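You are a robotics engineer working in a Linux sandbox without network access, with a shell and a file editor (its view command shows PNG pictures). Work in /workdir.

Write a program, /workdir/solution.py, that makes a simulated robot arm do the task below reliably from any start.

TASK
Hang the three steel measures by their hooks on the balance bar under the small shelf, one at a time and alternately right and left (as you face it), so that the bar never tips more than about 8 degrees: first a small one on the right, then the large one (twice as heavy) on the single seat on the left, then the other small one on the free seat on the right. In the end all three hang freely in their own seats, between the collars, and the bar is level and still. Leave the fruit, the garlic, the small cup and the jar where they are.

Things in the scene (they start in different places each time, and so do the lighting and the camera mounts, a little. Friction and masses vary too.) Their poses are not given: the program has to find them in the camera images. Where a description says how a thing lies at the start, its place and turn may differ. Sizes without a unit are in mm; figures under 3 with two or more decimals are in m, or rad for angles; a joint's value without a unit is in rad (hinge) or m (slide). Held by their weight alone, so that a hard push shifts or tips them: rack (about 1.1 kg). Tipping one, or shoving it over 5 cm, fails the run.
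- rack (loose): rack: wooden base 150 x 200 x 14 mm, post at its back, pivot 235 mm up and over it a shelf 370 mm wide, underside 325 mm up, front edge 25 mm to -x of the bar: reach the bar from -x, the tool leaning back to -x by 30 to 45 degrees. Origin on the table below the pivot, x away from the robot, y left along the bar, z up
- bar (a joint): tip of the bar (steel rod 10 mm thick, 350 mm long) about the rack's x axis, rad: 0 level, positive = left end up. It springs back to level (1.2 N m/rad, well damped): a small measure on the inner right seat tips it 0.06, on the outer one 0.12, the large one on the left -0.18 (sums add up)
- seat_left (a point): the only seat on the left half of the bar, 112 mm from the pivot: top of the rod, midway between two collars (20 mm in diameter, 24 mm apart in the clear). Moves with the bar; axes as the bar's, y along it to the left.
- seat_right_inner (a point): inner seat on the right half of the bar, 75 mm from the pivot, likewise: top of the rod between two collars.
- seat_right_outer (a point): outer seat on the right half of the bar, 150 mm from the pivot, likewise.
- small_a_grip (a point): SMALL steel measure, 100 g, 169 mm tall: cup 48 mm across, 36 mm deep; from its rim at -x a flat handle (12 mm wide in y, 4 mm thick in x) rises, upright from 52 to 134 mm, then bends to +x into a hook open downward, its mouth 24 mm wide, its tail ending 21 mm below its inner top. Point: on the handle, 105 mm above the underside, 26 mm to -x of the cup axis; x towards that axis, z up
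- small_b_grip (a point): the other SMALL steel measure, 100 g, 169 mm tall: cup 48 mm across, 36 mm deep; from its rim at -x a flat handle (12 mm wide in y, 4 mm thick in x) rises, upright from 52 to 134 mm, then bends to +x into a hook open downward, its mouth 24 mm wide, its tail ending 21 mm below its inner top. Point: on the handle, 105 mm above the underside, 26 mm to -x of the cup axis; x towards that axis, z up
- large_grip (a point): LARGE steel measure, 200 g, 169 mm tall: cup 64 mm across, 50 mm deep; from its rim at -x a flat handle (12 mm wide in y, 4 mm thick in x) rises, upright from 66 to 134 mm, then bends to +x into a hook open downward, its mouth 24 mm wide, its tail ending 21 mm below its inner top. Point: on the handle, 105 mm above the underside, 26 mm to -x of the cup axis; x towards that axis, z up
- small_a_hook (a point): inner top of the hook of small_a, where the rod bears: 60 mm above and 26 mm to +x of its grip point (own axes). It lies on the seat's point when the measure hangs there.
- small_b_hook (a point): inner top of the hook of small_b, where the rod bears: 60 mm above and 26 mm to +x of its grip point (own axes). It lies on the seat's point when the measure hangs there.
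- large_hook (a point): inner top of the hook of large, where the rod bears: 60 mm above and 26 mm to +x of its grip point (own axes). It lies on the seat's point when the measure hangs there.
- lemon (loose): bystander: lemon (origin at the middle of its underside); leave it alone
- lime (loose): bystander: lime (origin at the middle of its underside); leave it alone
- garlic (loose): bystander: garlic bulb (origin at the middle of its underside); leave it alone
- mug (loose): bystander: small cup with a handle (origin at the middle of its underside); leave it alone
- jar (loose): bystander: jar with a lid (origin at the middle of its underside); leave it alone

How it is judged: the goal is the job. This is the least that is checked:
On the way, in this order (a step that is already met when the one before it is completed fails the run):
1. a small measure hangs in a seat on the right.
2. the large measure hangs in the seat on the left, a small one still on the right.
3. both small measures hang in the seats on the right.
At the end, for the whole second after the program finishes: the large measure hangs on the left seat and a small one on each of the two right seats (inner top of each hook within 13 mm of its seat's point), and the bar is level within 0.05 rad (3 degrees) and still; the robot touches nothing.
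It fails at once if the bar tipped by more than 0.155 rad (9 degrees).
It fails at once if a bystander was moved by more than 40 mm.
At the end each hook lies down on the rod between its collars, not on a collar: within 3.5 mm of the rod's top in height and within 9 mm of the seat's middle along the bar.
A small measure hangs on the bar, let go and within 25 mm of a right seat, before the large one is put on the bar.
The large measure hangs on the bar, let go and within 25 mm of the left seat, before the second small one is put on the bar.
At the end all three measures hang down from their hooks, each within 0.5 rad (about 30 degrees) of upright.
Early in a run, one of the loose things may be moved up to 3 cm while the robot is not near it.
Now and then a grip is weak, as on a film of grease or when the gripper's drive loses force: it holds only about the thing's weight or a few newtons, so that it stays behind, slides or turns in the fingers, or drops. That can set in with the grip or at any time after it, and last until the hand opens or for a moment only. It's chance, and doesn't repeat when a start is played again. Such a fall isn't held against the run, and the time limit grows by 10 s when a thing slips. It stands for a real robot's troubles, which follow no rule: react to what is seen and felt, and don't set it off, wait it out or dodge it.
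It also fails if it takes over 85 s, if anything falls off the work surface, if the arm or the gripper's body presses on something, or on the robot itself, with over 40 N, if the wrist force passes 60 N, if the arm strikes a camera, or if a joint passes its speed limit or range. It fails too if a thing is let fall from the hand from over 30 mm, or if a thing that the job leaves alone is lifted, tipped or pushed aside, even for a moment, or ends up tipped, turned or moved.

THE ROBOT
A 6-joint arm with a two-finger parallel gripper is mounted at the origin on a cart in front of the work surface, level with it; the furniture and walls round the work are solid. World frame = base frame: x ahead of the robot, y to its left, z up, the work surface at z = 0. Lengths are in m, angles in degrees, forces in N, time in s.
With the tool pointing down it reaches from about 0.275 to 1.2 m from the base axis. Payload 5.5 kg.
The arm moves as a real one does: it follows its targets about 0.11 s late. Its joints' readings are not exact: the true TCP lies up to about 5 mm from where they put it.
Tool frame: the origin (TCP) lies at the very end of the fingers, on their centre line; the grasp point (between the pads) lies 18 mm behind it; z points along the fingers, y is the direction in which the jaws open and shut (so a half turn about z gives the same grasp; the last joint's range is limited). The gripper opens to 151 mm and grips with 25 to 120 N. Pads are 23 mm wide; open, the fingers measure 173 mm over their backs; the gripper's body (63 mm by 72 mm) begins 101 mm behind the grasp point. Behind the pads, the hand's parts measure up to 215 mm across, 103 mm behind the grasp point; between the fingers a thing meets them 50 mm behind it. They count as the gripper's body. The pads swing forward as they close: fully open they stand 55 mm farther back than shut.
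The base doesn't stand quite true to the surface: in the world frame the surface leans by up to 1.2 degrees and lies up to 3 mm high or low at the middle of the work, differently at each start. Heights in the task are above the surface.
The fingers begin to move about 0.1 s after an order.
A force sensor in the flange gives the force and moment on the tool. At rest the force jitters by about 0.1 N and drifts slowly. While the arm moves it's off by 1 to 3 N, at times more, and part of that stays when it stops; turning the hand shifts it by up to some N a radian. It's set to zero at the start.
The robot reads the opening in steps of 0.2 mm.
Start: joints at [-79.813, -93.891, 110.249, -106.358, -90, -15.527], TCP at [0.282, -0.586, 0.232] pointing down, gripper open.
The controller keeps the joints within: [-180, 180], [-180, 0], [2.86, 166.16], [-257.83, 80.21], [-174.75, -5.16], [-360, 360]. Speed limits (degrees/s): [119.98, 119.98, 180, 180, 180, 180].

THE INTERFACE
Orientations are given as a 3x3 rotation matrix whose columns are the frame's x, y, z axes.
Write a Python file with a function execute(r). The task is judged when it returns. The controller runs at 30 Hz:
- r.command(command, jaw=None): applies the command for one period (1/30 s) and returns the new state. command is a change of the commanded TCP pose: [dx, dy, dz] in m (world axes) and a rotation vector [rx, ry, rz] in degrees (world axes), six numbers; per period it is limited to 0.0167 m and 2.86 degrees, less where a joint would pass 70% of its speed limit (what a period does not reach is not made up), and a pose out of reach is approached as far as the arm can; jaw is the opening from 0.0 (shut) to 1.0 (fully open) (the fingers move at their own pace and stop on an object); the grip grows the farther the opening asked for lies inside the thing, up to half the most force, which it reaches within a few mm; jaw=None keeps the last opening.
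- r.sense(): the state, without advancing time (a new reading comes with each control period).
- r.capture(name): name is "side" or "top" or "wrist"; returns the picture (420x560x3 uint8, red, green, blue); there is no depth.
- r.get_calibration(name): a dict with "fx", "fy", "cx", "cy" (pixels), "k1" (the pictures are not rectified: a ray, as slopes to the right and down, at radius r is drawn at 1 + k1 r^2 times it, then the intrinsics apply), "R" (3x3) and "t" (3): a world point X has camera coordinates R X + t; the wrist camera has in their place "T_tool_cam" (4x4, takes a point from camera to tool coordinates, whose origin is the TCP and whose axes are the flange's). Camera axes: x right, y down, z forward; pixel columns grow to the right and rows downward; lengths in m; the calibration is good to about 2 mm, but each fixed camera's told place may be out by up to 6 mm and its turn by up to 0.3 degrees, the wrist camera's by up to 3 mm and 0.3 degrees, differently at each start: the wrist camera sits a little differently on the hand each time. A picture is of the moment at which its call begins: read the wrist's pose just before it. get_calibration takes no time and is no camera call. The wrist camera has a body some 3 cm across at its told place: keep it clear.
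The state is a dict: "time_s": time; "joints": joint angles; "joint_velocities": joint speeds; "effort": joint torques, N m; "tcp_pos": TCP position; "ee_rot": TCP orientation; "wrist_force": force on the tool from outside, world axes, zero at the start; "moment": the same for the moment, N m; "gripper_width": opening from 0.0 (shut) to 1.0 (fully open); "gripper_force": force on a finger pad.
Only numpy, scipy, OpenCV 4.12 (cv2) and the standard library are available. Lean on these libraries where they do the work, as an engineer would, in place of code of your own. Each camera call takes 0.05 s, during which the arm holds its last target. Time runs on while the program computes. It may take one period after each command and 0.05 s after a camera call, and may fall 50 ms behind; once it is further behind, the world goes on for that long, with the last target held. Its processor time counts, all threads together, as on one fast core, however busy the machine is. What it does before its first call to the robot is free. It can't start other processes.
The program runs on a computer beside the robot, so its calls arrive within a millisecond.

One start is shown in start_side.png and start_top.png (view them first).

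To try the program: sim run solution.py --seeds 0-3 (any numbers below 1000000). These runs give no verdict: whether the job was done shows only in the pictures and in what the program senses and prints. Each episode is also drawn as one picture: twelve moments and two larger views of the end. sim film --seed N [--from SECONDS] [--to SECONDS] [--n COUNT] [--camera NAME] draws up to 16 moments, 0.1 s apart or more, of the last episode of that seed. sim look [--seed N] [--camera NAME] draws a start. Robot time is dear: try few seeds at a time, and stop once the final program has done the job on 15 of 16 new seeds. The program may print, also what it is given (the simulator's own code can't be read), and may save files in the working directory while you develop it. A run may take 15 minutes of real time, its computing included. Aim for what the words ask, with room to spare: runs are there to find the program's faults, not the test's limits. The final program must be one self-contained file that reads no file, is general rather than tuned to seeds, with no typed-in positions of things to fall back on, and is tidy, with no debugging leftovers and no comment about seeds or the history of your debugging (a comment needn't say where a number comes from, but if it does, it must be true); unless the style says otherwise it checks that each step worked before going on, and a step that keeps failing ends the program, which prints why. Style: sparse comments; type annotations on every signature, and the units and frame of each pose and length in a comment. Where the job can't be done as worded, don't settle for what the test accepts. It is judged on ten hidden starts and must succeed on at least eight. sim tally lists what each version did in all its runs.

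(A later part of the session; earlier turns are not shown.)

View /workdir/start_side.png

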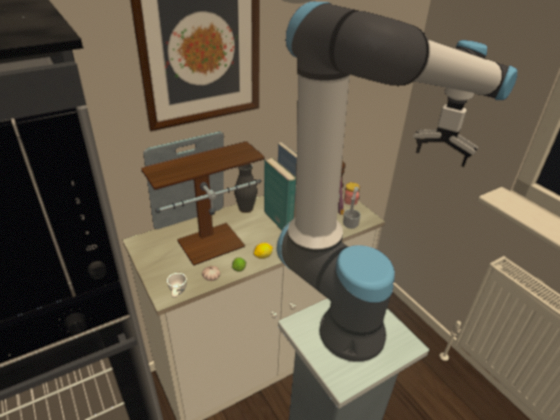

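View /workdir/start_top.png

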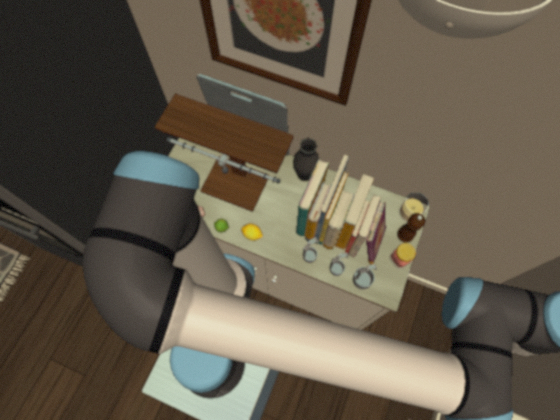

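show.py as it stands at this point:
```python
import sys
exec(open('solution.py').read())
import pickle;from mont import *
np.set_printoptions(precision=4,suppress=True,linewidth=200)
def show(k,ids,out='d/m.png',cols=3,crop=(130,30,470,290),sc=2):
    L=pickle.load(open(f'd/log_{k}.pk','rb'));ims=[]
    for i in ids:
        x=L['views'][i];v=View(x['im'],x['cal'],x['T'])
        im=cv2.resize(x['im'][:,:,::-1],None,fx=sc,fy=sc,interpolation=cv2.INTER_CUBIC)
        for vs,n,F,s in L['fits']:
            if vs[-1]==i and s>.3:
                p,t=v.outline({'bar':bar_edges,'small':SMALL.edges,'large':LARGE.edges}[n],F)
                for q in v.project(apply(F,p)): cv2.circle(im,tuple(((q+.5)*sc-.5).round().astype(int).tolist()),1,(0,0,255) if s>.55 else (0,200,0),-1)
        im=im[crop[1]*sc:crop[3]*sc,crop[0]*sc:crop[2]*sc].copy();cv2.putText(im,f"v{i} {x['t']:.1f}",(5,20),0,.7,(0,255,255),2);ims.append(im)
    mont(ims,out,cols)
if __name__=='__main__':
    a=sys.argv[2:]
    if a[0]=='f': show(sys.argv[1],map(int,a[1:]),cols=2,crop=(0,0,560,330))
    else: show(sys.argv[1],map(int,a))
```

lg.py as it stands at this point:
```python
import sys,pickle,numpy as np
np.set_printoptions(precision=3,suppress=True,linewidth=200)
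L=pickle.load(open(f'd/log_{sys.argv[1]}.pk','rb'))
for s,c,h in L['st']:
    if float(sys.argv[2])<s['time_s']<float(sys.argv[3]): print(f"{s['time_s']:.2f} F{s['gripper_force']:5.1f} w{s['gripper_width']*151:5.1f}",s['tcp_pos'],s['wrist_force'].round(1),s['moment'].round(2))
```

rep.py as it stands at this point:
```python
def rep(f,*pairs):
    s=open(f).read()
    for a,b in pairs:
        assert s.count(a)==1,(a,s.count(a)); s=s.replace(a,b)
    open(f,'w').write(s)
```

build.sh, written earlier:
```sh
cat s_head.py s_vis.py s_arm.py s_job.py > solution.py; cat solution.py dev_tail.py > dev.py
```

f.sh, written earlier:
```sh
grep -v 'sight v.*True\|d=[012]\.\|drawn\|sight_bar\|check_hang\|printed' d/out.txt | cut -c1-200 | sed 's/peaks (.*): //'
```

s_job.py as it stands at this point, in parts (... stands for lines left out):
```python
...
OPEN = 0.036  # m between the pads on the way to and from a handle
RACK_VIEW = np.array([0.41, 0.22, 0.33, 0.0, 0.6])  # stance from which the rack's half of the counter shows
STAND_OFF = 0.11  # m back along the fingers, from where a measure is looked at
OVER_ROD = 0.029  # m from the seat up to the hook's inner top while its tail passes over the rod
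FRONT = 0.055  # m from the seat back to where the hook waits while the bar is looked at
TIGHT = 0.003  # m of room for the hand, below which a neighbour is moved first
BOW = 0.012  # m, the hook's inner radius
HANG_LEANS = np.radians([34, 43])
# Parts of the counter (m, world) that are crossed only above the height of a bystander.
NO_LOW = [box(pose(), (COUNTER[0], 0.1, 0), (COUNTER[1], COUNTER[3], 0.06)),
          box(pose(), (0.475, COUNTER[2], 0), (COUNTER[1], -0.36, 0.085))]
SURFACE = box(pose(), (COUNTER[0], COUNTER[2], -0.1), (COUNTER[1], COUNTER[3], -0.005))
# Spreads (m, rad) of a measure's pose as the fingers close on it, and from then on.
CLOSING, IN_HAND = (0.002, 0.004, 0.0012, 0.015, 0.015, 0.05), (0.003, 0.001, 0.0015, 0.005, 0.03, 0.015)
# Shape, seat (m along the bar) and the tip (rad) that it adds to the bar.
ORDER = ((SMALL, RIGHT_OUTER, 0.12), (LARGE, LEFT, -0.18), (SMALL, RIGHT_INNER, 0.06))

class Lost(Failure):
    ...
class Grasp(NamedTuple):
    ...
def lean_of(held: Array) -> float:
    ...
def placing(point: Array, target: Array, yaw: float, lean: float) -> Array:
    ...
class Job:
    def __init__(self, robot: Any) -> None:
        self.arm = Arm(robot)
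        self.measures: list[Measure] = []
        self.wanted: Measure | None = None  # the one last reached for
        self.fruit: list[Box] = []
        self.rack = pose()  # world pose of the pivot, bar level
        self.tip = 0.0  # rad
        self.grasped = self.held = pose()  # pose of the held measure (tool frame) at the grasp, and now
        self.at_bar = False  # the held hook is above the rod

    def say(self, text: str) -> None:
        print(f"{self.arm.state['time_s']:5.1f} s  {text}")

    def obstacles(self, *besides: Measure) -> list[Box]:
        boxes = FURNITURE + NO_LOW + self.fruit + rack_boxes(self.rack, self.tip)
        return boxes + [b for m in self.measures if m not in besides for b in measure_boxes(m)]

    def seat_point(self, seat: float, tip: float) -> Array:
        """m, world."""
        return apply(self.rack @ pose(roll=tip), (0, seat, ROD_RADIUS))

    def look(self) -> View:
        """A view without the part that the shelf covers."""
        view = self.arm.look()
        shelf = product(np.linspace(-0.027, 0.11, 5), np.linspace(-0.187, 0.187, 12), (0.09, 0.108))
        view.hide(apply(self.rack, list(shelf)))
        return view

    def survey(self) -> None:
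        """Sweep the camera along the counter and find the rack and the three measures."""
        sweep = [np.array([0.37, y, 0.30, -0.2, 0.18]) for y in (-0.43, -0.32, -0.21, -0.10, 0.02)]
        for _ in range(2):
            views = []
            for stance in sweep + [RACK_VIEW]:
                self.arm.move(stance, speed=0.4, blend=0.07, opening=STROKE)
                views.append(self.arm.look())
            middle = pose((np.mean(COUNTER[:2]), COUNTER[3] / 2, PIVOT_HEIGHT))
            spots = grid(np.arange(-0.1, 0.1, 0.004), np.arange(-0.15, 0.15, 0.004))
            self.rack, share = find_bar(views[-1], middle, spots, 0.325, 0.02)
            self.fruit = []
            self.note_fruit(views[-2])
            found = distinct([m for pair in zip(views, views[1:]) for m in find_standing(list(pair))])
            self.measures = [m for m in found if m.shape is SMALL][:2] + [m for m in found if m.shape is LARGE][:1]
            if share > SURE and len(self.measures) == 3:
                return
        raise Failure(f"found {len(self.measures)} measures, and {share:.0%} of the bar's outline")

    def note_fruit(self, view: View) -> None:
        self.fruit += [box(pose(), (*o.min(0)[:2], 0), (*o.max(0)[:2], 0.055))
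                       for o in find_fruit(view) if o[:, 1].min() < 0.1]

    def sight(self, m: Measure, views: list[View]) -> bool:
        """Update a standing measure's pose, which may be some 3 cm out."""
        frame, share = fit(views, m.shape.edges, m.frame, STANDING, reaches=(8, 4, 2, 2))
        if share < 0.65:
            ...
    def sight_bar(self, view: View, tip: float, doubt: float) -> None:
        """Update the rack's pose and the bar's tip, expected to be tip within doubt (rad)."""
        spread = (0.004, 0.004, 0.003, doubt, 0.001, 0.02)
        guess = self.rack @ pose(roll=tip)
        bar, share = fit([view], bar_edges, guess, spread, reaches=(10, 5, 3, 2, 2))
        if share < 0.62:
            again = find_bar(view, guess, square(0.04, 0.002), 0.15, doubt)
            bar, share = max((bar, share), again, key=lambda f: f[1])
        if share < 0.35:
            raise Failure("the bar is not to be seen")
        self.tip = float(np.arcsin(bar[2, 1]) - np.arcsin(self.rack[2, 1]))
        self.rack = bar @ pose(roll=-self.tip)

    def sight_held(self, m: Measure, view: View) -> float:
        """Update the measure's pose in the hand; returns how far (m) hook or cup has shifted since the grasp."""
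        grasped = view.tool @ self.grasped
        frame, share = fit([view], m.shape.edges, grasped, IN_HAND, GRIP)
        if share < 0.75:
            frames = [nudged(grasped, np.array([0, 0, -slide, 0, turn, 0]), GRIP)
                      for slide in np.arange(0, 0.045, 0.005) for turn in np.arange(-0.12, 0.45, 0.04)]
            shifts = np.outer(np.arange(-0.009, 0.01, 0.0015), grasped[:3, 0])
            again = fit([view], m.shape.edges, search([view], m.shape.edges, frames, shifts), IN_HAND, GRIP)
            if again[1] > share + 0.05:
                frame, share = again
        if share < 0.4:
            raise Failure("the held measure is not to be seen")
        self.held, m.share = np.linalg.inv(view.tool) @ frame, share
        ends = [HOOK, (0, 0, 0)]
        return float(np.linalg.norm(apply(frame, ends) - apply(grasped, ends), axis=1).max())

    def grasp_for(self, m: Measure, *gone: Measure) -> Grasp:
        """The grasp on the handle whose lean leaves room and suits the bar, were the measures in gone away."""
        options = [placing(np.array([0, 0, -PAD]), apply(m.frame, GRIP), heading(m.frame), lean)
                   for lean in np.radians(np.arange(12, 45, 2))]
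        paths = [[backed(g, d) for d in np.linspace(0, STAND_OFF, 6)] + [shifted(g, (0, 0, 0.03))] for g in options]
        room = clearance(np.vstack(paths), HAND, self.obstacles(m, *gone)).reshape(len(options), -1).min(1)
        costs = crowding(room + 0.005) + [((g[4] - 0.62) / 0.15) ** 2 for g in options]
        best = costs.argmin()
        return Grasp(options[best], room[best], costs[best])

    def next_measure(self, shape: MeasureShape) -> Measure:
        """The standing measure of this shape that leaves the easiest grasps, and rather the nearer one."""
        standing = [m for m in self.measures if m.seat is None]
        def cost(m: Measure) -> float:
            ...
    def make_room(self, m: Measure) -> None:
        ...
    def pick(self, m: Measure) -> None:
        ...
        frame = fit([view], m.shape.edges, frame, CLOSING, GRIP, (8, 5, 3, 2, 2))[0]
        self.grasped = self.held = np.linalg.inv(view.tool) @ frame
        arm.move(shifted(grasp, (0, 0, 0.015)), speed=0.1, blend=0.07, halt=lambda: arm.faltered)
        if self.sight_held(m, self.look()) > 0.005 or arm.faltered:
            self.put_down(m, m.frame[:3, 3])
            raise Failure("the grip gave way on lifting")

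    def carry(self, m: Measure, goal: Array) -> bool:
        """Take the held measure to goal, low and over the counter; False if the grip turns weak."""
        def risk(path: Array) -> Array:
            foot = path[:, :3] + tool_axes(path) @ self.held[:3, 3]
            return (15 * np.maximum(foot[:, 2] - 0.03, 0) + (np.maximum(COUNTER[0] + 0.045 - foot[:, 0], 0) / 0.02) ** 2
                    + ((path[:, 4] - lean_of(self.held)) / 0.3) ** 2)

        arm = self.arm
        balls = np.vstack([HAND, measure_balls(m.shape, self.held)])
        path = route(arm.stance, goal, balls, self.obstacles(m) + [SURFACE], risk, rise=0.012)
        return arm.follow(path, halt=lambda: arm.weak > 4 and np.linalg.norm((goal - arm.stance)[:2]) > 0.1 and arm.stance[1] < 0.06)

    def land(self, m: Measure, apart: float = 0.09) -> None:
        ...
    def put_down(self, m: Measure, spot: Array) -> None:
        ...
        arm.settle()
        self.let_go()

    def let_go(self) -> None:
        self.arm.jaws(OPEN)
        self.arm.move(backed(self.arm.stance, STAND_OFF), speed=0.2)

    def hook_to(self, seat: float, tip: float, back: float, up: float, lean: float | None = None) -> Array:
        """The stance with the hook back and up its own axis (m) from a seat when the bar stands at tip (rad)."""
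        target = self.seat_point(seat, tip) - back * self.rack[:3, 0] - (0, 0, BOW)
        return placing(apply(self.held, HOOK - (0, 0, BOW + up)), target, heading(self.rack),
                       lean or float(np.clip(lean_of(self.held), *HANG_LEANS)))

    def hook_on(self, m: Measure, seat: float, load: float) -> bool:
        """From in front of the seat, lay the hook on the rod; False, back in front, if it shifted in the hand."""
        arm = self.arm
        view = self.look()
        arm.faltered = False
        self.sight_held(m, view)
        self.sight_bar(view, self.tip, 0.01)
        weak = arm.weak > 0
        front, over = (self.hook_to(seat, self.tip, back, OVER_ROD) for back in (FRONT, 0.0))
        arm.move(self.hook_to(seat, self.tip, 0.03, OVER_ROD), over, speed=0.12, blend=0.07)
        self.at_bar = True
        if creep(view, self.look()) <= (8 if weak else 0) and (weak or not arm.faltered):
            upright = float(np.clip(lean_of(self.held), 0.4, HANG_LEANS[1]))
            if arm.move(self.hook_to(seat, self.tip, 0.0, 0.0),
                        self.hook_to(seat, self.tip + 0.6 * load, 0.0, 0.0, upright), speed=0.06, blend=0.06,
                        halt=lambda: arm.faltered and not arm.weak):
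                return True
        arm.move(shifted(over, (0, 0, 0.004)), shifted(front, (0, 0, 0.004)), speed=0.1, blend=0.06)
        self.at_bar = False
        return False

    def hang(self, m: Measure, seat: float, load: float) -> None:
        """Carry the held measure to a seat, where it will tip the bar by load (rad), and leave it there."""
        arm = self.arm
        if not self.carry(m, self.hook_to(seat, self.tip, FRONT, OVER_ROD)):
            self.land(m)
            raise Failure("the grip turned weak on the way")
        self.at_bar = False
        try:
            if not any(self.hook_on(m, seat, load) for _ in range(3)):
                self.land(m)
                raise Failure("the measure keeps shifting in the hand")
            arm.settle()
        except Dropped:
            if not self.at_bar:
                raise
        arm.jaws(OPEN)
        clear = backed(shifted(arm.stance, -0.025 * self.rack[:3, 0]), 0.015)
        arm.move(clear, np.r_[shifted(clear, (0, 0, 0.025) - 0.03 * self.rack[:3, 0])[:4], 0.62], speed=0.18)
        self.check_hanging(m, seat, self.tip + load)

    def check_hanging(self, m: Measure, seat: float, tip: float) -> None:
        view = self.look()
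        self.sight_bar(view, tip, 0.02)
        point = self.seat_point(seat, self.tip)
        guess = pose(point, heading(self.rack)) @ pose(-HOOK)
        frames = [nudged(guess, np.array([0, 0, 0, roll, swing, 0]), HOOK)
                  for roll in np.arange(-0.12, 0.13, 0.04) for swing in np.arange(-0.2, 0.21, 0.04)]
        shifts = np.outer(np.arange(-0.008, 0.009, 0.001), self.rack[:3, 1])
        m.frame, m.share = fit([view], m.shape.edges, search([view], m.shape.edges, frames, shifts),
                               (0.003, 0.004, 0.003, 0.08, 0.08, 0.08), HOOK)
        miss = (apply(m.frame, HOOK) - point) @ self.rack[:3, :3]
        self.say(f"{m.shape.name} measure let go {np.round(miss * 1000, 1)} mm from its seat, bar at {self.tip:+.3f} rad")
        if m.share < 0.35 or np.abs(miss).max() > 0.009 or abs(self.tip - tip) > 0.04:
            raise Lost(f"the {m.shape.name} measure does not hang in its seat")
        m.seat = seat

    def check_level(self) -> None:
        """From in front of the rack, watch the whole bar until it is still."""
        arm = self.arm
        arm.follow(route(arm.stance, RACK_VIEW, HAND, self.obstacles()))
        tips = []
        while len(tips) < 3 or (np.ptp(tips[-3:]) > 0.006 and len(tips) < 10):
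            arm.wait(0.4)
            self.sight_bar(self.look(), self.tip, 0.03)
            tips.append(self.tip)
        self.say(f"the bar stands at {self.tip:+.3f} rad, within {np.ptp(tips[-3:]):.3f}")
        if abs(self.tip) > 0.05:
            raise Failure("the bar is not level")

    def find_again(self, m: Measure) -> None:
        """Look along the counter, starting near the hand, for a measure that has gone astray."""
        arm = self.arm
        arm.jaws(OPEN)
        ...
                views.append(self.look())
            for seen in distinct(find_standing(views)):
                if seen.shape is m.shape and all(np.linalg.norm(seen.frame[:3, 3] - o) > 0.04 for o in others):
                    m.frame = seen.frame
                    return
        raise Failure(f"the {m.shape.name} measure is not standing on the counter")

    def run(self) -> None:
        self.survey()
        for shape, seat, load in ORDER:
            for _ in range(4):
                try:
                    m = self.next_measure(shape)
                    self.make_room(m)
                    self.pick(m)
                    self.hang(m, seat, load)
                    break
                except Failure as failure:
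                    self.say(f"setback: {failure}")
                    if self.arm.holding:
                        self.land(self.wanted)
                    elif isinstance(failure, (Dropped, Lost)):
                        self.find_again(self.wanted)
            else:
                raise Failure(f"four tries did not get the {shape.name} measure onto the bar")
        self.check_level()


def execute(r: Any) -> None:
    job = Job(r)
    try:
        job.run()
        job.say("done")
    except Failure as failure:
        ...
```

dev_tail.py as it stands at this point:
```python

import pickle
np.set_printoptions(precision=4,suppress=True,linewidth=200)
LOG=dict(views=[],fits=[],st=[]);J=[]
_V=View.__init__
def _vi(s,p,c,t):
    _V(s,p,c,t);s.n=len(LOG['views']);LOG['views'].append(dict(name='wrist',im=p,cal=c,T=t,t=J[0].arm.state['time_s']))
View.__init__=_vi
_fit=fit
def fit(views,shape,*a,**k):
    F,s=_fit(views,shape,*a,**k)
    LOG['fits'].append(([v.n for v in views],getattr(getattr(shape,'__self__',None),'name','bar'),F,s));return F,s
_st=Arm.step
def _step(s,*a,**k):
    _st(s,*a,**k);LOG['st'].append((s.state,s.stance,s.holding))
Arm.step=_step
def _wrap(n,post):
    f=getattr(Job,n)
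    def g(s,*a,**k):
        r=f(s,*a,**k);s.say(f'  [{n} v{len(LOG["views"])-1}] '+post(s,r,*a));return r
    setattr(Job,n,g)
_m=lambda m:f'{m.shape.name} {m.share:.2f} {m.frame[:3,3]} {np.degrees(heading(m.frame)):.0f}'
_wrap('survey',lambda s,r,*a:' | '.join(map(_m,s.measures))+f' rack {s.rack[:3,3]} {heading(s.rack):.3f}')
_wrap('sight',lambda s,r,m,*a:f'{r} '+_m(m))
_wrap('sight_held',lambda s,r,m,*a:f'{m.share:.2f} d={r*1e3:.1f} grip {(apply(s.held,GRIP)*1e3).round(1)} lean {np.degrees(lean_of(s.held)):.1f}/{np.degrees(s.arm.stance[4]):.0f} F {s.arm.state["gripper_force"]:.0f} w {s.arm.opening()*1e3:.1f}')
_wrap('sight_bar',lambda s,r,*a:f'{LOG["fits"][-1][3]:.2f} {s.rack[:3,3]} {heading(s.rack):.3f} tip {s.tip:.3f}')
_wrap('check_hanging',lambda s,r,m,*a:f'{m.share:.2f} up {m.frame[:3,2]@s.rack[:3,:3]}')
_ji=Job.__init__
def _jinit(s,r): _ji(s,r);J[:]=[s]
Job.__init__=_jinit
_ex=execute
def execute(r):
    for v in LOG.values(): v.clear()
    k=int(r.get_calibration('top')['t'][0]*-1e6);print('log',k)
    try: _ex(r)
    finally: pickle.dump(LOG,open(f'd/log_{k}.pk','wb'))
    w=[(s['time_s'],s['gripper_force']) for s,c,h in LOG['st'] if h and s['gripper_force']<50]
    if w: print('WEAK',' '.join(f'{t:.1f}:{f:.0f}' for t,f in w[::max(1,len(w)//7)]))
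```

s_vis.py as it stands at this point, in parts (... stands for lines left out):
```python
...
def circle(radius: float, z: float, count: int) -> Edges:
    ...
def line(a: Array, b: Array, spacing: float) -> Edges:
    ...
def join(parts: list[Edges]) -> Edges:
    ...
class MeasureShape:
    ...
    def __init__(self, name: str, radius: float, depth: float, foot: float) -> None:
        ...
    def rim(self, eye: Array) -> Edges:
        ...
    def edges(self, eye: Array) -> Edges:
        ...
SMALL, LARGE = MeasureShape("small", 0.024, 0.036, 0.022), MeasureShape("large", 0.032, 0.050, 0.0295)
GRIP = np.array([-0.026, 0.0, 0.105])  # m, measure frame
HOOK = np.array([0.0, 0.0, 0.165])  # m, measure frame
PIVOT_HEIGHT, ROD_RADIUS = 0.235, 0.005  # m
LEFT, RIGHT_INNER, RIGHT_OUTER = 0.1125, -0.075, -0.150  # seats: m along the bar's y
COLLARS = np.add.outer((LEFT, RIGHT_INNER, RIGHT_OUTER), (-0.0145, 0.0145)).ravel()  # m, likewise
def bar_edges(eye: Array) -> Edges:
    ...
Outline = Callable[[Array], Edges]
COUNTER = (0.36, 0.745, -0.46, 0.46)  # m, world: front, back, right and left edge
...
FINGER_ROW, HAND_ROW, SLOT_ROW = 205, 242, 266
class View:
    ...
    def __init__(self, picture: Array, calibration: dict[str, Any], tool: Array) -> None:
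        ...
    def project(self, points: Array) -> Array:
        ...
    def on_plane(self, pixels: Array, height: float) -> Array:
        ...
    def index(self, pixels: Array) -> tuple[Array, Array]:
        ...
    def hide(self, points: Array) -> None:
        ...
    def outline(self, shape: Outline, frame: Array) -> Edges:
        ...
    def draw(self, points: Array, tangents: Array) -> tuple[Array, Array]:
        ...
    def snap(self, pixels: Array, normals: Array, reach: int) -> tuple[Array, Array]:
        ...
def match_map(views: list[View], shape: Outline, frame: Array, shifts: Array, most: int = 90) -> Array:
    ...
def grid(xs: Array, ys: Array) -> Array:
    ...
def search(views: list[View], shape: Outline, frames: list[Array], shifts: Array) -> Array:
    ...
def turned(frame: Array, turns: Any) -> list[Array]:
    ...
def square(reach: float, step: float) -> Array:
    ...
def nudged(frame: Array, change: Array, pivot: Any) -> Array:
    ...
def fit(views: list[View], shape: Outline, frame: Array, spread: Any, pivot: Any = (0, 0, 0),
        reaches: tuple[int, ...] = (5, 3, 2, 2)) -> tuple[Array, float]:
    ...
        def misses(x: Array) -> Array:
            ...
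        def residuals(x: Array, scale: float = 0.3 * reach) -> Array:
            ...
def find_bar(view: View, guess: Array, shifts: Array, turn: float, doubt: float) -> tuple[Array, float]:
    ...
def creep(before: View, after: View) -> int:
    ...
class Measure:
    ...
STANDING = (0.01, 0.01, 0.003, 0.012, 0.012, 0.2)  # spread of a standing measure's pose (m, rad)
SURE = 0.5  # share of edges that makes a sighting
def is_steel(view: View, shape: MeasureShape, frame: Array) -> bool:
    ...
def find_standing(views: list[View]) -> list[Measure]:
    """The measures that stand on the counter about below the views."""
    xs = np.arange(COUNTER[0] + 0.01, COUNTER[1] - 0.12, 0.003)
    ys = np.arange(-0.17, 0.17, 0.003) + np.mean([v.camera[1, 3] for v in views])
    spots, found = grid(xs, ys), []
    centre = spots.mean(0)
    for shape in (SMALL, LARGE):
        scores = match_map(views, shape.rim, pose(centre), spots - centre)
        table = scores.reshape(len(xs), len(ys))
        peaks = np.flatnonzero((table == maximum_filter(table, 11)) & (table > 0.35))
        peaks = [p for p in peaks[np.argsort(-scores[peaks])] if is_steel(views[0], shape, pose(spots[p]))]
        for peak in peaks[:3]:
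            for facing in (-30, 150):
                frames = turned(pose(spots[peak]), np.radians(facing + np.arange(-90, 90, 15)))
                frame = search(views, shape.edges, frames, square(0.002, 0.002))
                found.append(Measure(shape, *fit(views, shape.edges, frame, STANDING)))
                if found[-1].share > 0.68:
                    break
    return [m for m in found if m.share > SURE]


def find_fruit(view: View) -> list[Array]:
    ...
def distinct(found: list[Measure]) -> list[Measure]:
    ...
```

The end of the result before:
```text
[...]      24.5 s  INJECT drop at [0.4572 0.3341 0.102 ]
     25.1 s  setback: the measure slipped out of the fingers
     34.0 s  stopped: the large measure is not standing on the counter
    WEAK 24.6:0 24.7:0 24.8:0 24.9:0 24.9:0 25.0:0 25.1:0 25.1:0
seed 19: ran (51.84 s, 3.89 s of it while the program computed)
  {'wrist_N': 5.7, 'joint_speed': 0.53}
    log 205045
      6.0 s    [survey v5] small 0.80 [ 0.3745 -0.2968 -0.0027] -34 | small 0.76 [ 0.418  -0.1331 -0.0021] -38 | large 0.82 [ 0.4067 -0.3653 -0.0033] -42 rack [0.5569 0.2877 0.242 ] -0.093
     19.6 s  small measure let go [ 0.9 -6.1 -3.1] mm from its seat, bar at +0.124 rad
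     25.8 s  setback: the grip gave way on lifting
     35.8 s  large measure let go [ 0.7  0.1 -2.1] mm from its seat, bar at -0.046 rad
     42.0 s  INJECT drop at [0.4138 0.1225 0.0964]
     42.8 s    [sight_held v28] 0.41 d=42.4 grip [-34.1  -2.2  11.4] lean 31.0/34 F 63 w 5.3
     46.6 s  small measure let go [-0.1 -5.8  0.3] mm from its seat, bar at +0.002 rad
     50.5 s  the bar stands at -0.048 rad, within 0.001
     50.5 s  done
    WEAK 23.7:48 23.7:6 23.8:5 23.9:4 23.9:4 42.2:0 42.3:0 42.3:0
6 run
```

```bash
cd /workdir; python3 - <<'E'
from show import *
c=(100,20,500,300)
show(205045,[28,29,30,-1],'d/a.png',4,c);show(197211,[12,13,14,15],'d/b.png',4,c);show(204221,[-6,-5,-2,-1],'d/c.png',4,c);show(212554,[-4,-3,-2,-1],'d/d.png',4,c)
mont(['d/a.png','d/b.png','d/c.png','d/d.png'],'d/m.png',1,None,.62)
E
grep -A60 'log 205045' d/out.txt | grep 'sight_bar\|held'| tail -9; python3 lg.py 212554 14 16.1 | awk 'NR%3==0'; ls -t pics | head -8
```

View /workdir/d/m.png

```text
     42.8 s    [sight_held v28] 0.41 d=42.4 grip [-34.1  -2.2  11.4] lean 31.0/34 F 63 w 5.3
     42.8 s    [sight_bar v28] 0.81 [0.5561 0.2884 0.2415] -0.092 tip -0.043
     46.6 s    [sight_bar v30] 0.31 [0.5806 0.2881 0.2319] 0.058 tip 0.002
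     48.2 s    [sight_bar v31] 0.64 [0.58   0.284  0.2362] 0.074 tip 0.011
     48.7 s    [sight_bar v32] 0.69 [0.5788 0.2838 0.2382] 0.066 tip -0.002
     49.1 s    [sight_bar v33] 0.82 [0.5763 0.2839 0.2419] 0.041 tip -0.041
     49.6 s    [sight_bar v34] 0.86 [0.5761 0.284  0.2424] 0.037 tip -0.048
     50.0 s    [sight_bar v35] 0.86 [0.576  0.2841 0.2424] 0.036 tip -0.048
     50.5 s    [sight_bar v36] 0.86 [0.576  0.2841 0.2424] 0.036 tip -0.048
14.09 F  0.0 w 12.8 [ 0.381 -0.085  0.15 ] [-2.7  0.7 -1.9] [0.47 1.01 0.05]
14.19 F  0.0 w 14.4 [ 0.381 -0.052  0.154] [-2.6 -0.  -0.9] [0.41 1.06 0.07]
14.29 F 15.7 w 10.8 [ 0.381 -0.02   0.159] [-2.5 -0.6 -2.2] [-0.14  1.8  -0.18]
14.39 F 63.0 w  5.5 [0.383 0.009 0.166] [-2.   0.6 -1.7] [-0.23  1.73 -0.08]
14.49 F 63.2 w  5.5 [0.392 0.031 0.174] [-3.5  1.4 -1.1] [0.42 1.59 0.16]
14.59 F 63.2 w  5.5 [0.404 0.043 0.182] [-3.2  0.6 -2.1] [0.43 1.62 0.26]
14.69 F 63.2 w  5.5 [0.415 0.048 0.188] [-2.5  0.4 -1.3] [0.19 1.72 0.14]
14.79 F 63.2 w  5.5 [0.419 0.049 0.19 ] [-2.5 -0.7 -2.1] [0.12 1.88 0.08]
14.89 F 63.2 w  5.5 [0.42  0.049 0.191] [-3.  -0.6 -1.6] [0.11 1.91 0.08]
15.30 F 63.2 w  5.5 [0.421 0.049 0.191] [-2.9 -0.7 -1.8] [0.11 1.91 0.08]
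15.40 F 63.2 w  5.5 [0.42  0.049 0.191] [-2.7 -0.  -1.3] [0.16 1.91 0.1 ]
15.50 F 63.2 w  5.5 [0.418 0.047 0.189] [-3.   0.9 -1.6] [0.24 1.84 0.17]
15.60 F 64.3 w  5.5 [0.41  0.04  0.185] [-3.6  4.   5.8] [1.18 0.28 0.8 ]
15.70 F 66.9 w  5.5 [0.399 0.026 0.182] [-8.   8.3 18.2] [ 2.6  -1.07  1.49]
15.80 F 66.6 w  5.5 [0.393 0.014 0.182] [-7.7  0.7 21.9] [ 1.45 -0.26  0.77]
15.90 F 64.1 w  5.5 [0.4   0.026 0.182] [-3.  -0.6 -2. ] [-0.13  1.71 -0.1 ]
16.00 F 64.1 w  5.5 [0.41  0.039 0.185] [-4.3 -1.6 -0.8] [0.21 1.69 0.14]
film_37_19.png
film_37_18.png
film_37_17.png
film_37_16.png
film_37_15.png
film_37_14.png
part_1_19.png
film_31_21.png
```

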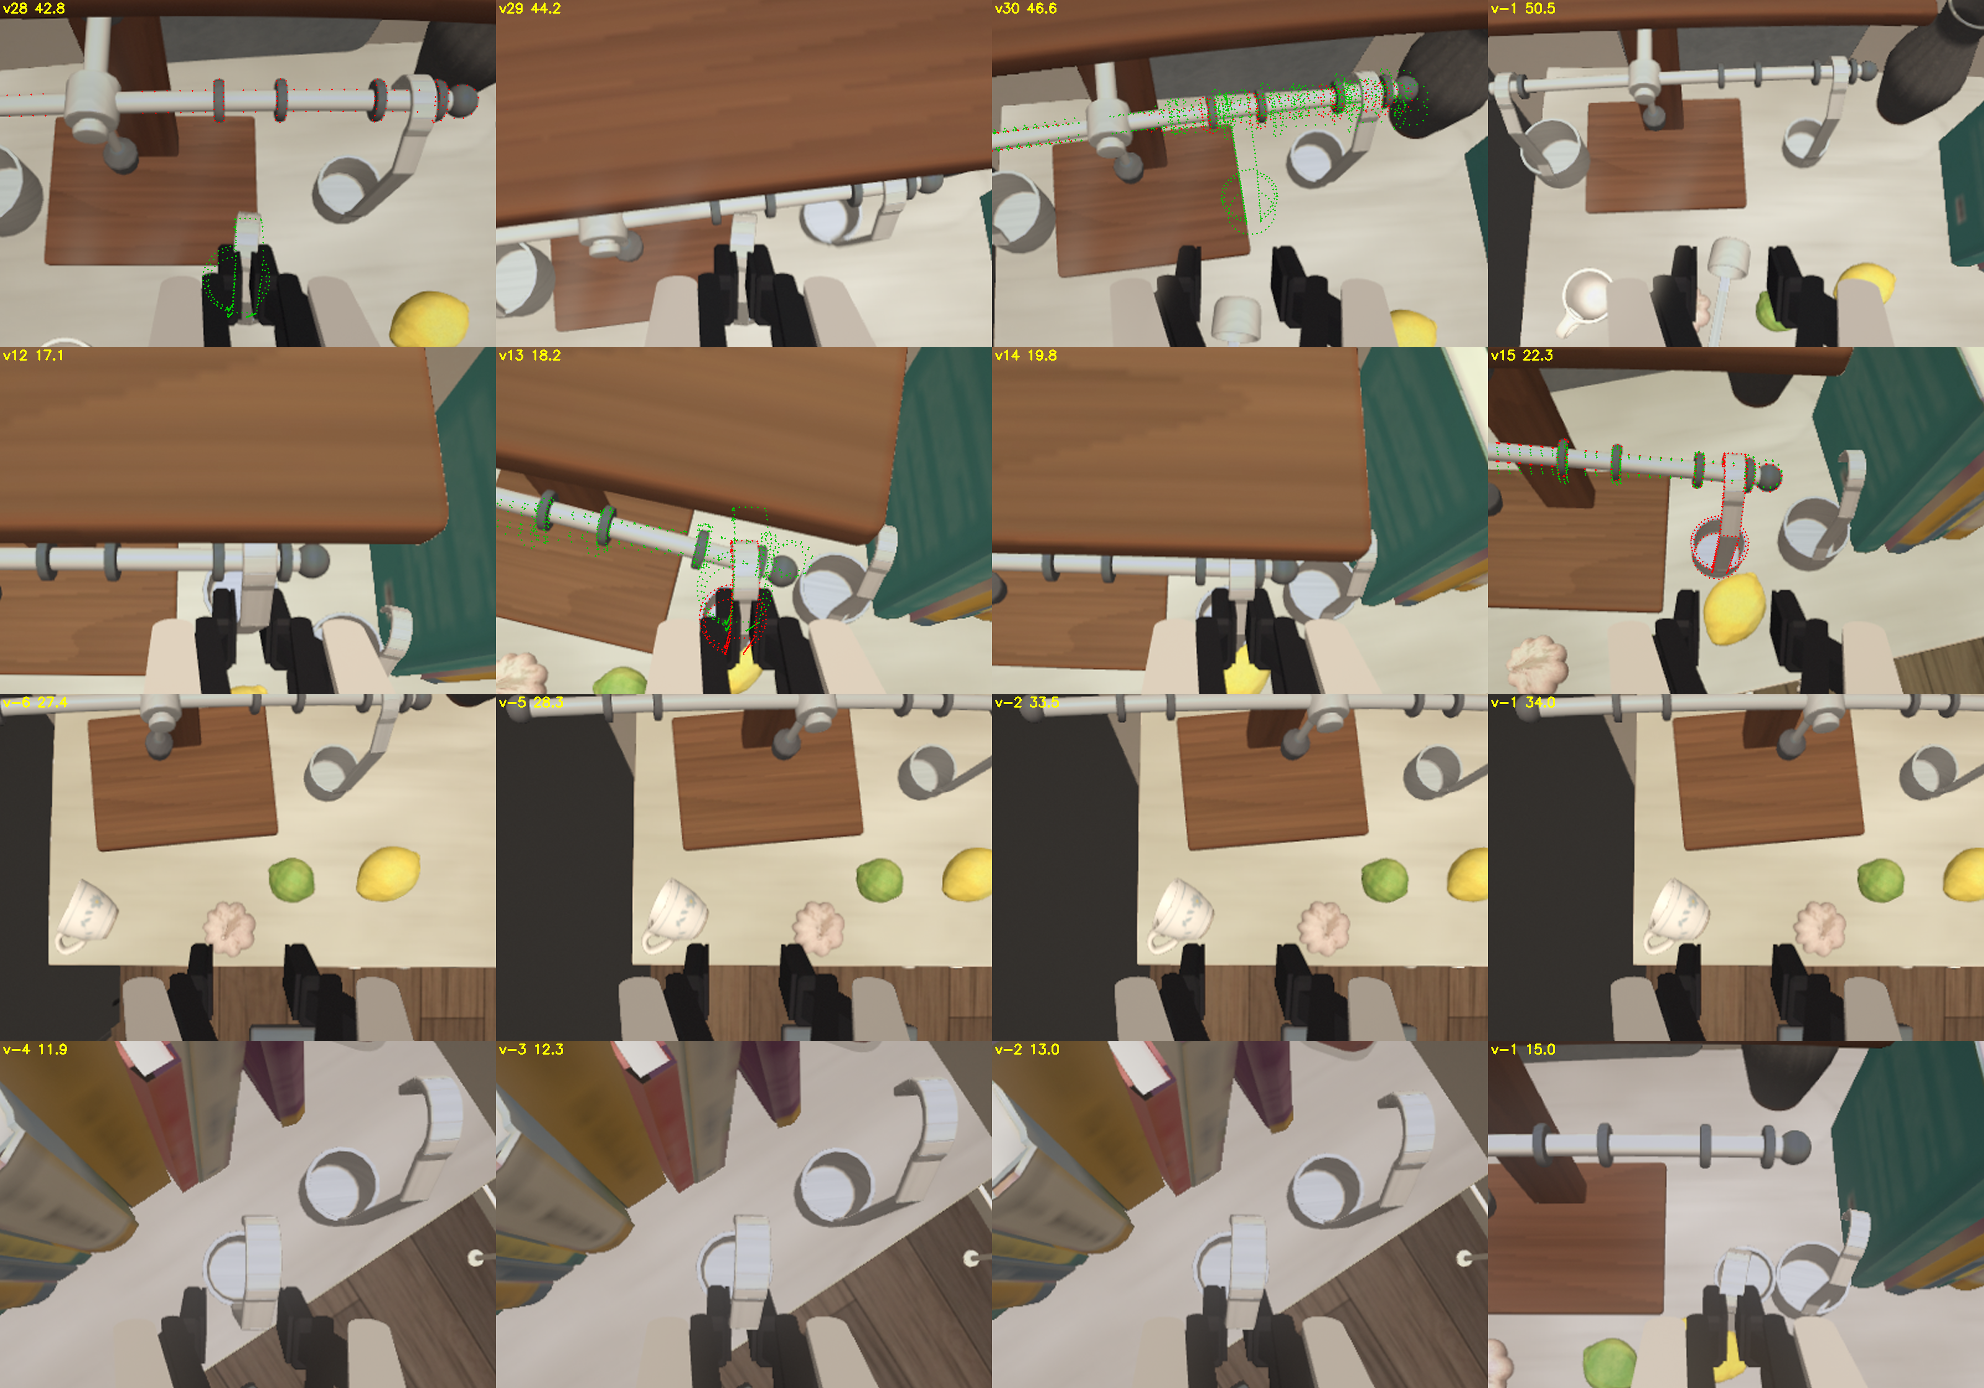

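```bash
cd /workdir; python3 - <<'E'
from rep import rep
s=open('s_job.py').read()
def cut(a,b,new):
    global s
    i=s.index(a);j=s.index(b,i);s=s[:i]+new+s[j:]
cut("    def survey(","    def note_fruit",'''    def survey(self) -> None:
        """Sweep the camera along the counter and find the rack and the three measures."""
        sweep = [np.array([0.37, y, 0.30, -0.2, 0.18]) for y in (-0.43, -0.32, -0.21, -0.10, 0.02)] + [RACK_VIEW]
        for direction in (1, -1):
            views = []
            for stance in sweep[::direction]:
                self.arm.move(stance, speed=0.4, blend=0.07, opening=STROKE)
                views.append(self.arm.look())
            views = views[::direction]
            middle = pose((np.mean(COUNTER[:2]), COUNTER[3] / 2, PIVOT_HEIGHT))
            spots = grid(np.arange(-0.1, 0.1, 0.004), np.arange(-0.15, 0.15, 0.004))
            self.rack, share = find_bar(views[-1], middle, spots, 0.325, 0.02)
            found = distinct([m for pair in zip(views, views[1:]) for m in find_standing(list(pair))])
            self.measures = [m for m in found if m.shape is SMALL][:2] + [m for m in found if m.shape is LARGE][:1]
            if share > SURE and len(self.measures) == 3:
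                self.note_fruit(views[-2])
                feet = np.array([m.frame[:3, 3] for m in self.measures] + [self.rack[:3, 3] - (0, 0, PIVOT_HEIGHT)])
                self.surface = np.polyfit(feet[:, 1], feet[:, 2], 1)
                return
        raise Failure(f"found {len(self.measures)} measures, and {share:.0%} of the bar's outline")

''')
cut("    def sight_held(","    def grasp_for",'''    def sight_held(self, m: Measure, view: View) -> float:
        """Update the measure's pose in the hand; returns how far (m) hook or cup has shifted since the grasp."""
        grasped = view.tool @ self.grasped
        frame, share = fit([view], m.shape.edges, grasped, IN_HAND, GRIP)
        for enough, slides, backs in ((0.72, (0.0, 0.025), (-0.009, 0.01)), (0.62, (0.025, 0.06), (-0.03, 0.006))):
            if share < enough:
                frames = [nudged(grasped, np.array([0, 0, -slide, 0, turn, 0]), GRIP + (0, 0, slide))
                          for slide in np.arange(*slides, 0.005) for turn in np.arange(-0.16, 0.45, 0.04)]
                shifts = np.outer(np.arange(*backs, 0.0015), grasped[:3, 0])
                again = fit([view], m.shape.edges, search([view], m.shape.edges, frames, shifts), IN_HAND, GRIP)
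                if again[1] > share + 0.05:
                    frame, share = again
        m.share = share
        if share < SURE:
            frame = grasped @ pose((0, 0, -0.055))  # unseen: taken to have slid as far as it can
        self.held = np.linalg.inv(view.tool) @ frame
        ends = [HOOK, (0, 0, 0)]
        return float(np.linalg.norm(apply(frame, ends) - apply(grasped, ends), axis=1).max())

    def hangable(self) -> bool:
        """Whether the fingers are still low enough on the handle to pass under the rod."""
        pads = apply(np.linalg.inv(self.held), (0, 0, -PAD))
        return bool(pads[2] < GRIP[2] + 0.017 and pads[0] < GRIP[0] + 0.009 and 0.1 < lean_of(self.held) < 0.97)

''')
cut("    def carry(","    def hook_to",'''    def carry(self, m: Measure, seat: float) -> None:
        """Take the held measure in front of a seat, keeping it low, upright and over the counter."""
        arm = self.arm

        def risk(path: Array) -> Array:
            foot = path[:, :3] + tool_axes(path) @ self.held[:3, 3]
            overhang = np.maximum(COUNTER[0] + 0.045 - foot[:, 0], 0)
            tilt = path[:, 4] - lean_of(self.held)
            return 15 * np.maximum(foot[:, 2] - 0.03, 0) + (overhang / 0.02) ** 2 + (tilt / 0.3) ** 2

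        def trouble() -> bool:
            bar_is_nearer = arm.stance[1] > 0.06 or np.linalg.norm((goal - arm.stance)[:2]) < 0.1
            return arm.weak > 4 and not bar_is_nearer if arm.weak else arm.faltered

        for _ in range(3):
            goal = self.hook_to(seat, self.tip, FRONT, OVER_ROD)
            arm.faltered = False
            path = route(arm.stance, goal, self.laden(m), self.obstacles(m) + [SURFACE], risk, rise=0.012)
            if arm.follow(path, halt=trouble):
                return
            if arm.weak:
                break
            self.sight_held(m, self.look())
            if not self.hangable():
                break
        raise Failure("the grip gave way on the way to the bar")

    def land(self, m: Measure, apart: float = 0.09) -> None:
        """Stand the held measure on the nearest free spot of the counter, rather apart (m) from the others."""
        arm = self.arm
        here = apply(tool_pose(arm.stance), self.held[:3, 3])
        spots = np.vstack([grid(np.array([0.41, 0.42]), np.arange(-0.41, 0.0, 0.01)), m.frame[:3, 3]])
        spots[:-1, 2] = np.polyval(self.surface, spots[:-1, 1])
        yaw = float(np.clip(arm.stance[3], -0.9, -0.6))
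        stances = np.array([placing(self.held[:3, 3], s, yaw, min(lean_of(self.held), 0.75)) for s in spots])
        stances[-1] = placing(self.held[:3, 3], spots[-1], heading(m.frame), stances[-1, 4])
        balls, boxes = self.laden(m), self.obstacles(m)
        costs = np.linalg.norm(spots - here, axis=1) + 0.02 * crowding(clearance(stances, balls, boxes))
        for other in self.measures:
            if other is not m and other.seat is None:
                costs += 20 * np.maximum(apart - np.linalg.norm(spots - other.frame[:3, 3], axis=1), 0)
        best = costs.argmin()
        over = shifted(stances[best], (0, 0, np.clip(here[2] - spots[best, 2], 0.02, 0.03)))
        path = timed([arm.stance, over], 0.25)
        if clearance(path, balls, boxes).min() < 0.008:
            path = route(arm.stance, over, balls, boxes + [SURFACE])
        arm.follow(path)
        self.sight_held(m, self.look())
        self.put_down(m, spots[best])

    def put_down(self, m: Measure, spot: Array) -> None:
        """Lower the held measure until it stands on spot (m, world), let go and draw back."""
        arm = self.arm
        held = self.held if m.share > SURE else self.grasped
        lean = float(np.clip(lean_of(held), arm.stance[4] - 0.1, arm.stance[4] + 0.1))
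        weight = arm.state["wrist_force"][2]
        for stance in timed([arm.stance, placing(held[:3, 3], spot + (0, 0, 0.001), arm.stance[3], lean)], 0.035, 0.05):
            arm.step(stance)
            if arm.state["wrist_force"][2] - weight > 5:
                arm.step(np.r_[arm.state["tcp_pos"], stance[3:]])
                break
        m.frame = pose(spot, arm.stance[3])
        arm.settle()
        arm.jaws(OPEN)
        arm.move(backed(arm.stance, STAND_OFF), speed=0.2)

''')
cut("    def hook_on(","    def check_level",'''    def hook_on(self, m: Measure, seat: float, load: float) -> bool:
        """From in front of the seat, lay the hook on the rod; False, back in front, if it shifted in the hand."""
        arm = self.arm
        view = self.look()
        arm.faltered = False
        self.sight_held(m, view)
        if not self.hangable():
            raise Failure("the measure has slid too far in the fingers")
        self.sight_bar(view, self.tip, 0.01)
        front, near, over = (self.hook_to(seat, self.tip, back, OVER_ROD) for back in (FRONT, 0.03, 0.0))

        def regripped() -> bool:
            return arm.faltered and not arm.weak

        try:
            if (arm.move(near, over, speed=0.12, blend=0.07, halt=regripped)
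                    and (creep(view, self.look()) == 0 or arm.weak)):
                upright = float(np.clip(lean_of(self.held), 0.4, HANG_LEANS[1]))
                if arm.move(self.hook_to(seat, self.tip, 0.0, 0.0),
                            self.hook_to(seat, self.tip + 0.6 * load, 0.0, 0.0, upright),
                            speed=0.06, blend=0.06, halt=regripped):
                    return True
        except Dropped:
            return True
        above_rod = np.linalg.norm((arm.stance - over)[:2]) < 0.012
        if above_rod and (arm.opening() < 0.007 or arm.stance[2] < over[2] - OVER_ROD + 0.006):
            return True  # the hook is down on the rod already: drawing back would pull the rack along
        rise = (0, 0, 0.018) - 0.006 * self.rack[:3, 0]
        arm.move(*([over, shifted(over, rise)] if above_rod else []), shifted(front, rise), speed=0.08, blend=0.05)
        return False

    def hang(self, m: Measure, seat: float, load: float) -> None:
        """Carry the held measure to a seat, where it will tip the bar by load (rad), and leave it there."""
        arm = self.arm
        self.carry(m, seat)
        if not any(self.hook_on(m, seat, load) for _ in range(3)):
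            raise Failure("the measure keeps shifting in the hand")
        arm.settle()
        arm.jaws(OPEN)
        clear = backed(shifted(arm.stance, -0.025 * self.rack[:3, 0]), 0.015)
        arm.move(clear, np.r_[shifted(clear, (0, 0, 0.025) - 0.03 * self.rack[:3, 0])[:4], 0.62], speed=0.18)
        tip = self.tip + load
        for _ in range(3):
            if self.hangs(m, seat, tip):
                m.seat = seat
                return
            arm.wait(0.4)
        raise Lost(f"the {m.shape.name} measure does not hang in its seat")

    def hangs(self, m: Measure, seat: float, tip: float) -> bool:
        """Whether the measure is seen in its seat, with the bar near tip (rad)."""
        view = self.look()
        self.sight_bar(view, tip, 0.02)
        point = self.seat_point(seat, self.tip)
        guess = pose(point, heading(self.rack)) @ pose(-HOOK)
        frames = [nudged(guess, np.array([0, 0, 0, roll, swing, 0]), HOOK)
                  for roll in np.arange(-0.12, 0.13, 0.04) for swing in np.arange(-0.2, 0.21, 0.04)]
        shifts = np.outer(np.arange(-0.008, 0.009, 0.001), self.rack[:3, 1])
        frame, share = fit([view], m.shape.edges, search([view], m.shape.edges, frames, shifts),
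                           (0.003, 0.004, 0.003, 0.08, 0.08, 0.08), HOOK)
        miss = (apply(frame, HOOK) - point) @ self.rack[:3, :3]
        if share < SURE or np.abs(miss).max() > 0.009 or abs(self.tip - tip) > 0.045:
            return False
        m.frame, m.share = frame, share
        self.say(f"{m.shape.name} measure hangs {miss[1] * 1000:+.0f} mm from its seat's middle, "
                 f"the bar at {self.tip:+.3f} rad")
        return True

''')
cut("    def run(","def execute",'''    def run(self) -> None:
        self.survey()
        for shape, seat, load in ORDER:
            for _ in range(5):
                try:
                    if self.arm.holding:
                        self.land(self.wanted)
                    m = self.next_measure(shape)
                    self.make_room(m)
                    self.pick(m)
                    self.hang(m, seat, load)
                    break
                except Failure as failure:
                    self.say(f"setback: {failure}")
                    if isinstance(failure, (Dropped, Lost)):
                        self.find_again(self.wanted)
            else:
                raise Failure(f"five tries did not get the {shape.name} measure onto the bar")
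        self.check_level()


''')
open('s_job.py','w').write(s)
rep('s_job.py',("        self.at_bar = False  # the held hook is above the rod\n","        self.surface = np.zeros(2)  # the counter's height (m, world) as a line in y\n"),
("    def seat_point(",'''    def laden(self, m: Measure) -> Array:
        """Balls (m, tool frame) that cover the hand and the measure in it."""
        return np.vstack([HAND, measure_balls(m.shape, self.held)])

    def seat_point('''),
("        if share < 0.35:\n","        if share < 0.45:\n"),("abs(self.tip) > 0.05","abs(self.tip) > 0.04"),
)
rep('s_vis.py',("COUNTER[0] + 0.01,","COUNTER[0],"))
rep('dev_tail.py',("_wrap('check_hanging',lambda s,r,m,*a:f'{m.share:.2f} up","_wrap('hangs',lambda s,r,m,*a:f'check_hang {r} {m.share:.2f} up"))
E
sed -i 's/check_hang/check_hang True/' f.sh
sh build.sh
cat > d/inj.json <<'E'
{"212554":["drop",0,"y>-0.1"],"197211":["drop",0,"abs((apply(tool_pose(j.arm.stance)@j.held,HOOK)-j.rack[:3,3])@j.rack[:3,0])<.002 and z>.17"],"205045":["drop",2,"y>0.12"]}
E
sim run inj.py --seeds 15,17,19 > d/out.txt; sh f.sh
```

```text
seed 15: stopped at 19.62 s: the arm or the gripper's body pressed on something with over 40 N (arm upper on oven_c9) (19.62 s, 3.38 s of it while the program computed)
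  {'wrist_N': 6.59, 'joint_speed': 0.6}
    log 212554
      6.0 s    [survey v5] small 0.83 [ 0.4109 -0.3299 -0.0043] -27 | small 0.79 [ 0.4015 -0.2466 -0.0056] -32 | large 0.71 [ 0.4694 -0.028  -0.0018] -14 rack [0.4941 0.1982 0.2394] -0.044
     14.1 s  INJECT drop at [ 0.3999 -0.1006  0.0582]
     14.9 s    [sight_held v10] 0.61 d=74.4 grip [-36.7  -3.3   5.5] lean 41.3/27 F 63 w 5.5
     14.9 s  setback: the grip gave way on the way to the bar
     17.4 s    [sight_held v11] 0.35 d=55.0 grip [-19.7  -2.8  35.5] lean 20.5/41 F 63 w 5.5
seed 17: stopped at 13.65 s: the program stopped with an error, or used up its computing time (13.65 s, 3.15 s of it while the program computed)
  {'wrist_N': 4.86, 'joint_speed': 0.52}
    Traceback (most recent call last):
      File "/workdir/inj.py", line 1111, in execute
        k=str(int(r.get_calibration('top')['t'][0]*-1e6));_ex2(Inj(r,*json.load(open('d/inj.json'))[k]))
                                                          ~~~~^^^^^^^^^^^^^^^^^^^^^^^^^^^^^^^^^^^^^^^^^^
      File "/workdir/inj.py", line 1086, in execute
        try: _ex(r)
             ~~~^^^
      File "/workdir/inj.py", line 1048, in execute
        job.run()
        ~~~~~~~^^
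      File "/workdir/inj.py", line 1033, in run
        self.pick(m)
        ~~~~~~~~~^^^
      File "/workdir/inj.py", line 847, in pick
      File "/workdir/inj.py", line 609, in move
        return self.follow(timed([self.stance, *way], speed, blend), opening, halt)
               ~~~~~~~~~~~^^^^^^^^^^^^^^^^^^^^^^^^^^^^^^^^^^^^^^^^^^^^^^^^^^^^^^^^^
      File "/workdir/inj.py", line 592, in follow
        self.step(stance, opening)
        ~~~~~~~~~^^^^^^^^^^^^^^^^^
      File "/workdir/inj.py", line 1066, in _step
        _st(s,*a,**k);LOG['st'].append((s.state,s.stance,s.holding))
        ~~~^^^^^^^^^^
      File "/workdir/inj.py", line 582, in step
        self.state = self.robot.command(np.r_[stance[:3] - self.stance[:3], turn],
                     ~~~~~~~~~~~~~~~~~~^^^^^^^^^^^^^^^^^^^^^^^^^^^^^^^^^^^^^^^^^^^
      File "/workdir/inj.py", line 1102, in command
        if s.on is None and a.holding and sum(m.seat is not None for m in j.measures)==s.nth and eval(s.where,dict(y=a.stance[1],z=a.stance[2],j=j)):
                                                                                                 ~~~~^^^^^^^^^^^^^^^^^^^^^^^^^^^^^^^^^^^^^^^^^^^^^^^
    NameError: name 'apply' is not defined
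    log 197211
      6.0 s    [survey v5] small 0.77 [ 0.4225 -0.1855  0.0012] -27 | small 0.77 [ 0.408  -0.2595 -0.0003] -35 | large 0.71 [ 0.492  -0.0306  0.0019] -14 rack [0.5236 0.2098 0.2447] -0.048
seed 19: ran (61.2 s, 6.92 s of it while the program computed)
  {'wrist_N': 5.8, 'joint_speed': 0.53}
    log 205045
      6.0 s    [survey v5] small 0.78 [ 0.3744 -0.2968 -0.0027] -34 | small 0.76 [ 0.4174 -0.1345 -0.0002] -40 | large 0.83 [ 0.4066 -0.3652 -0.0032] -42 rack [0.5569 0.2877 0.242 ] -0.093
     19.4 s  small measure hangs -6 mm from its seat's middle, the bar at +0.123 rad
     31.1 s  large measure hangs -1 mm from its seat's middle, the bar at -0.045 rad
     37.4 s  INJECT drop at [0.4299 0.1272 0.0965]
     38.0 s  setback: the measure slipped out of the fingers
     49.8 s    [sight v30] False small 0.83 [ 0.4315  0.3651 -0.0006] 55
     49.8 s  setback: the small measure is not where it was
     59.2 s  stopped: the small measure is not standing on the counter
    WEAK 37.6:0 37.6:0 37.7:0 37.8:0 37.8:0 37.9:0 38.0:0 38.0:0
3 run
```

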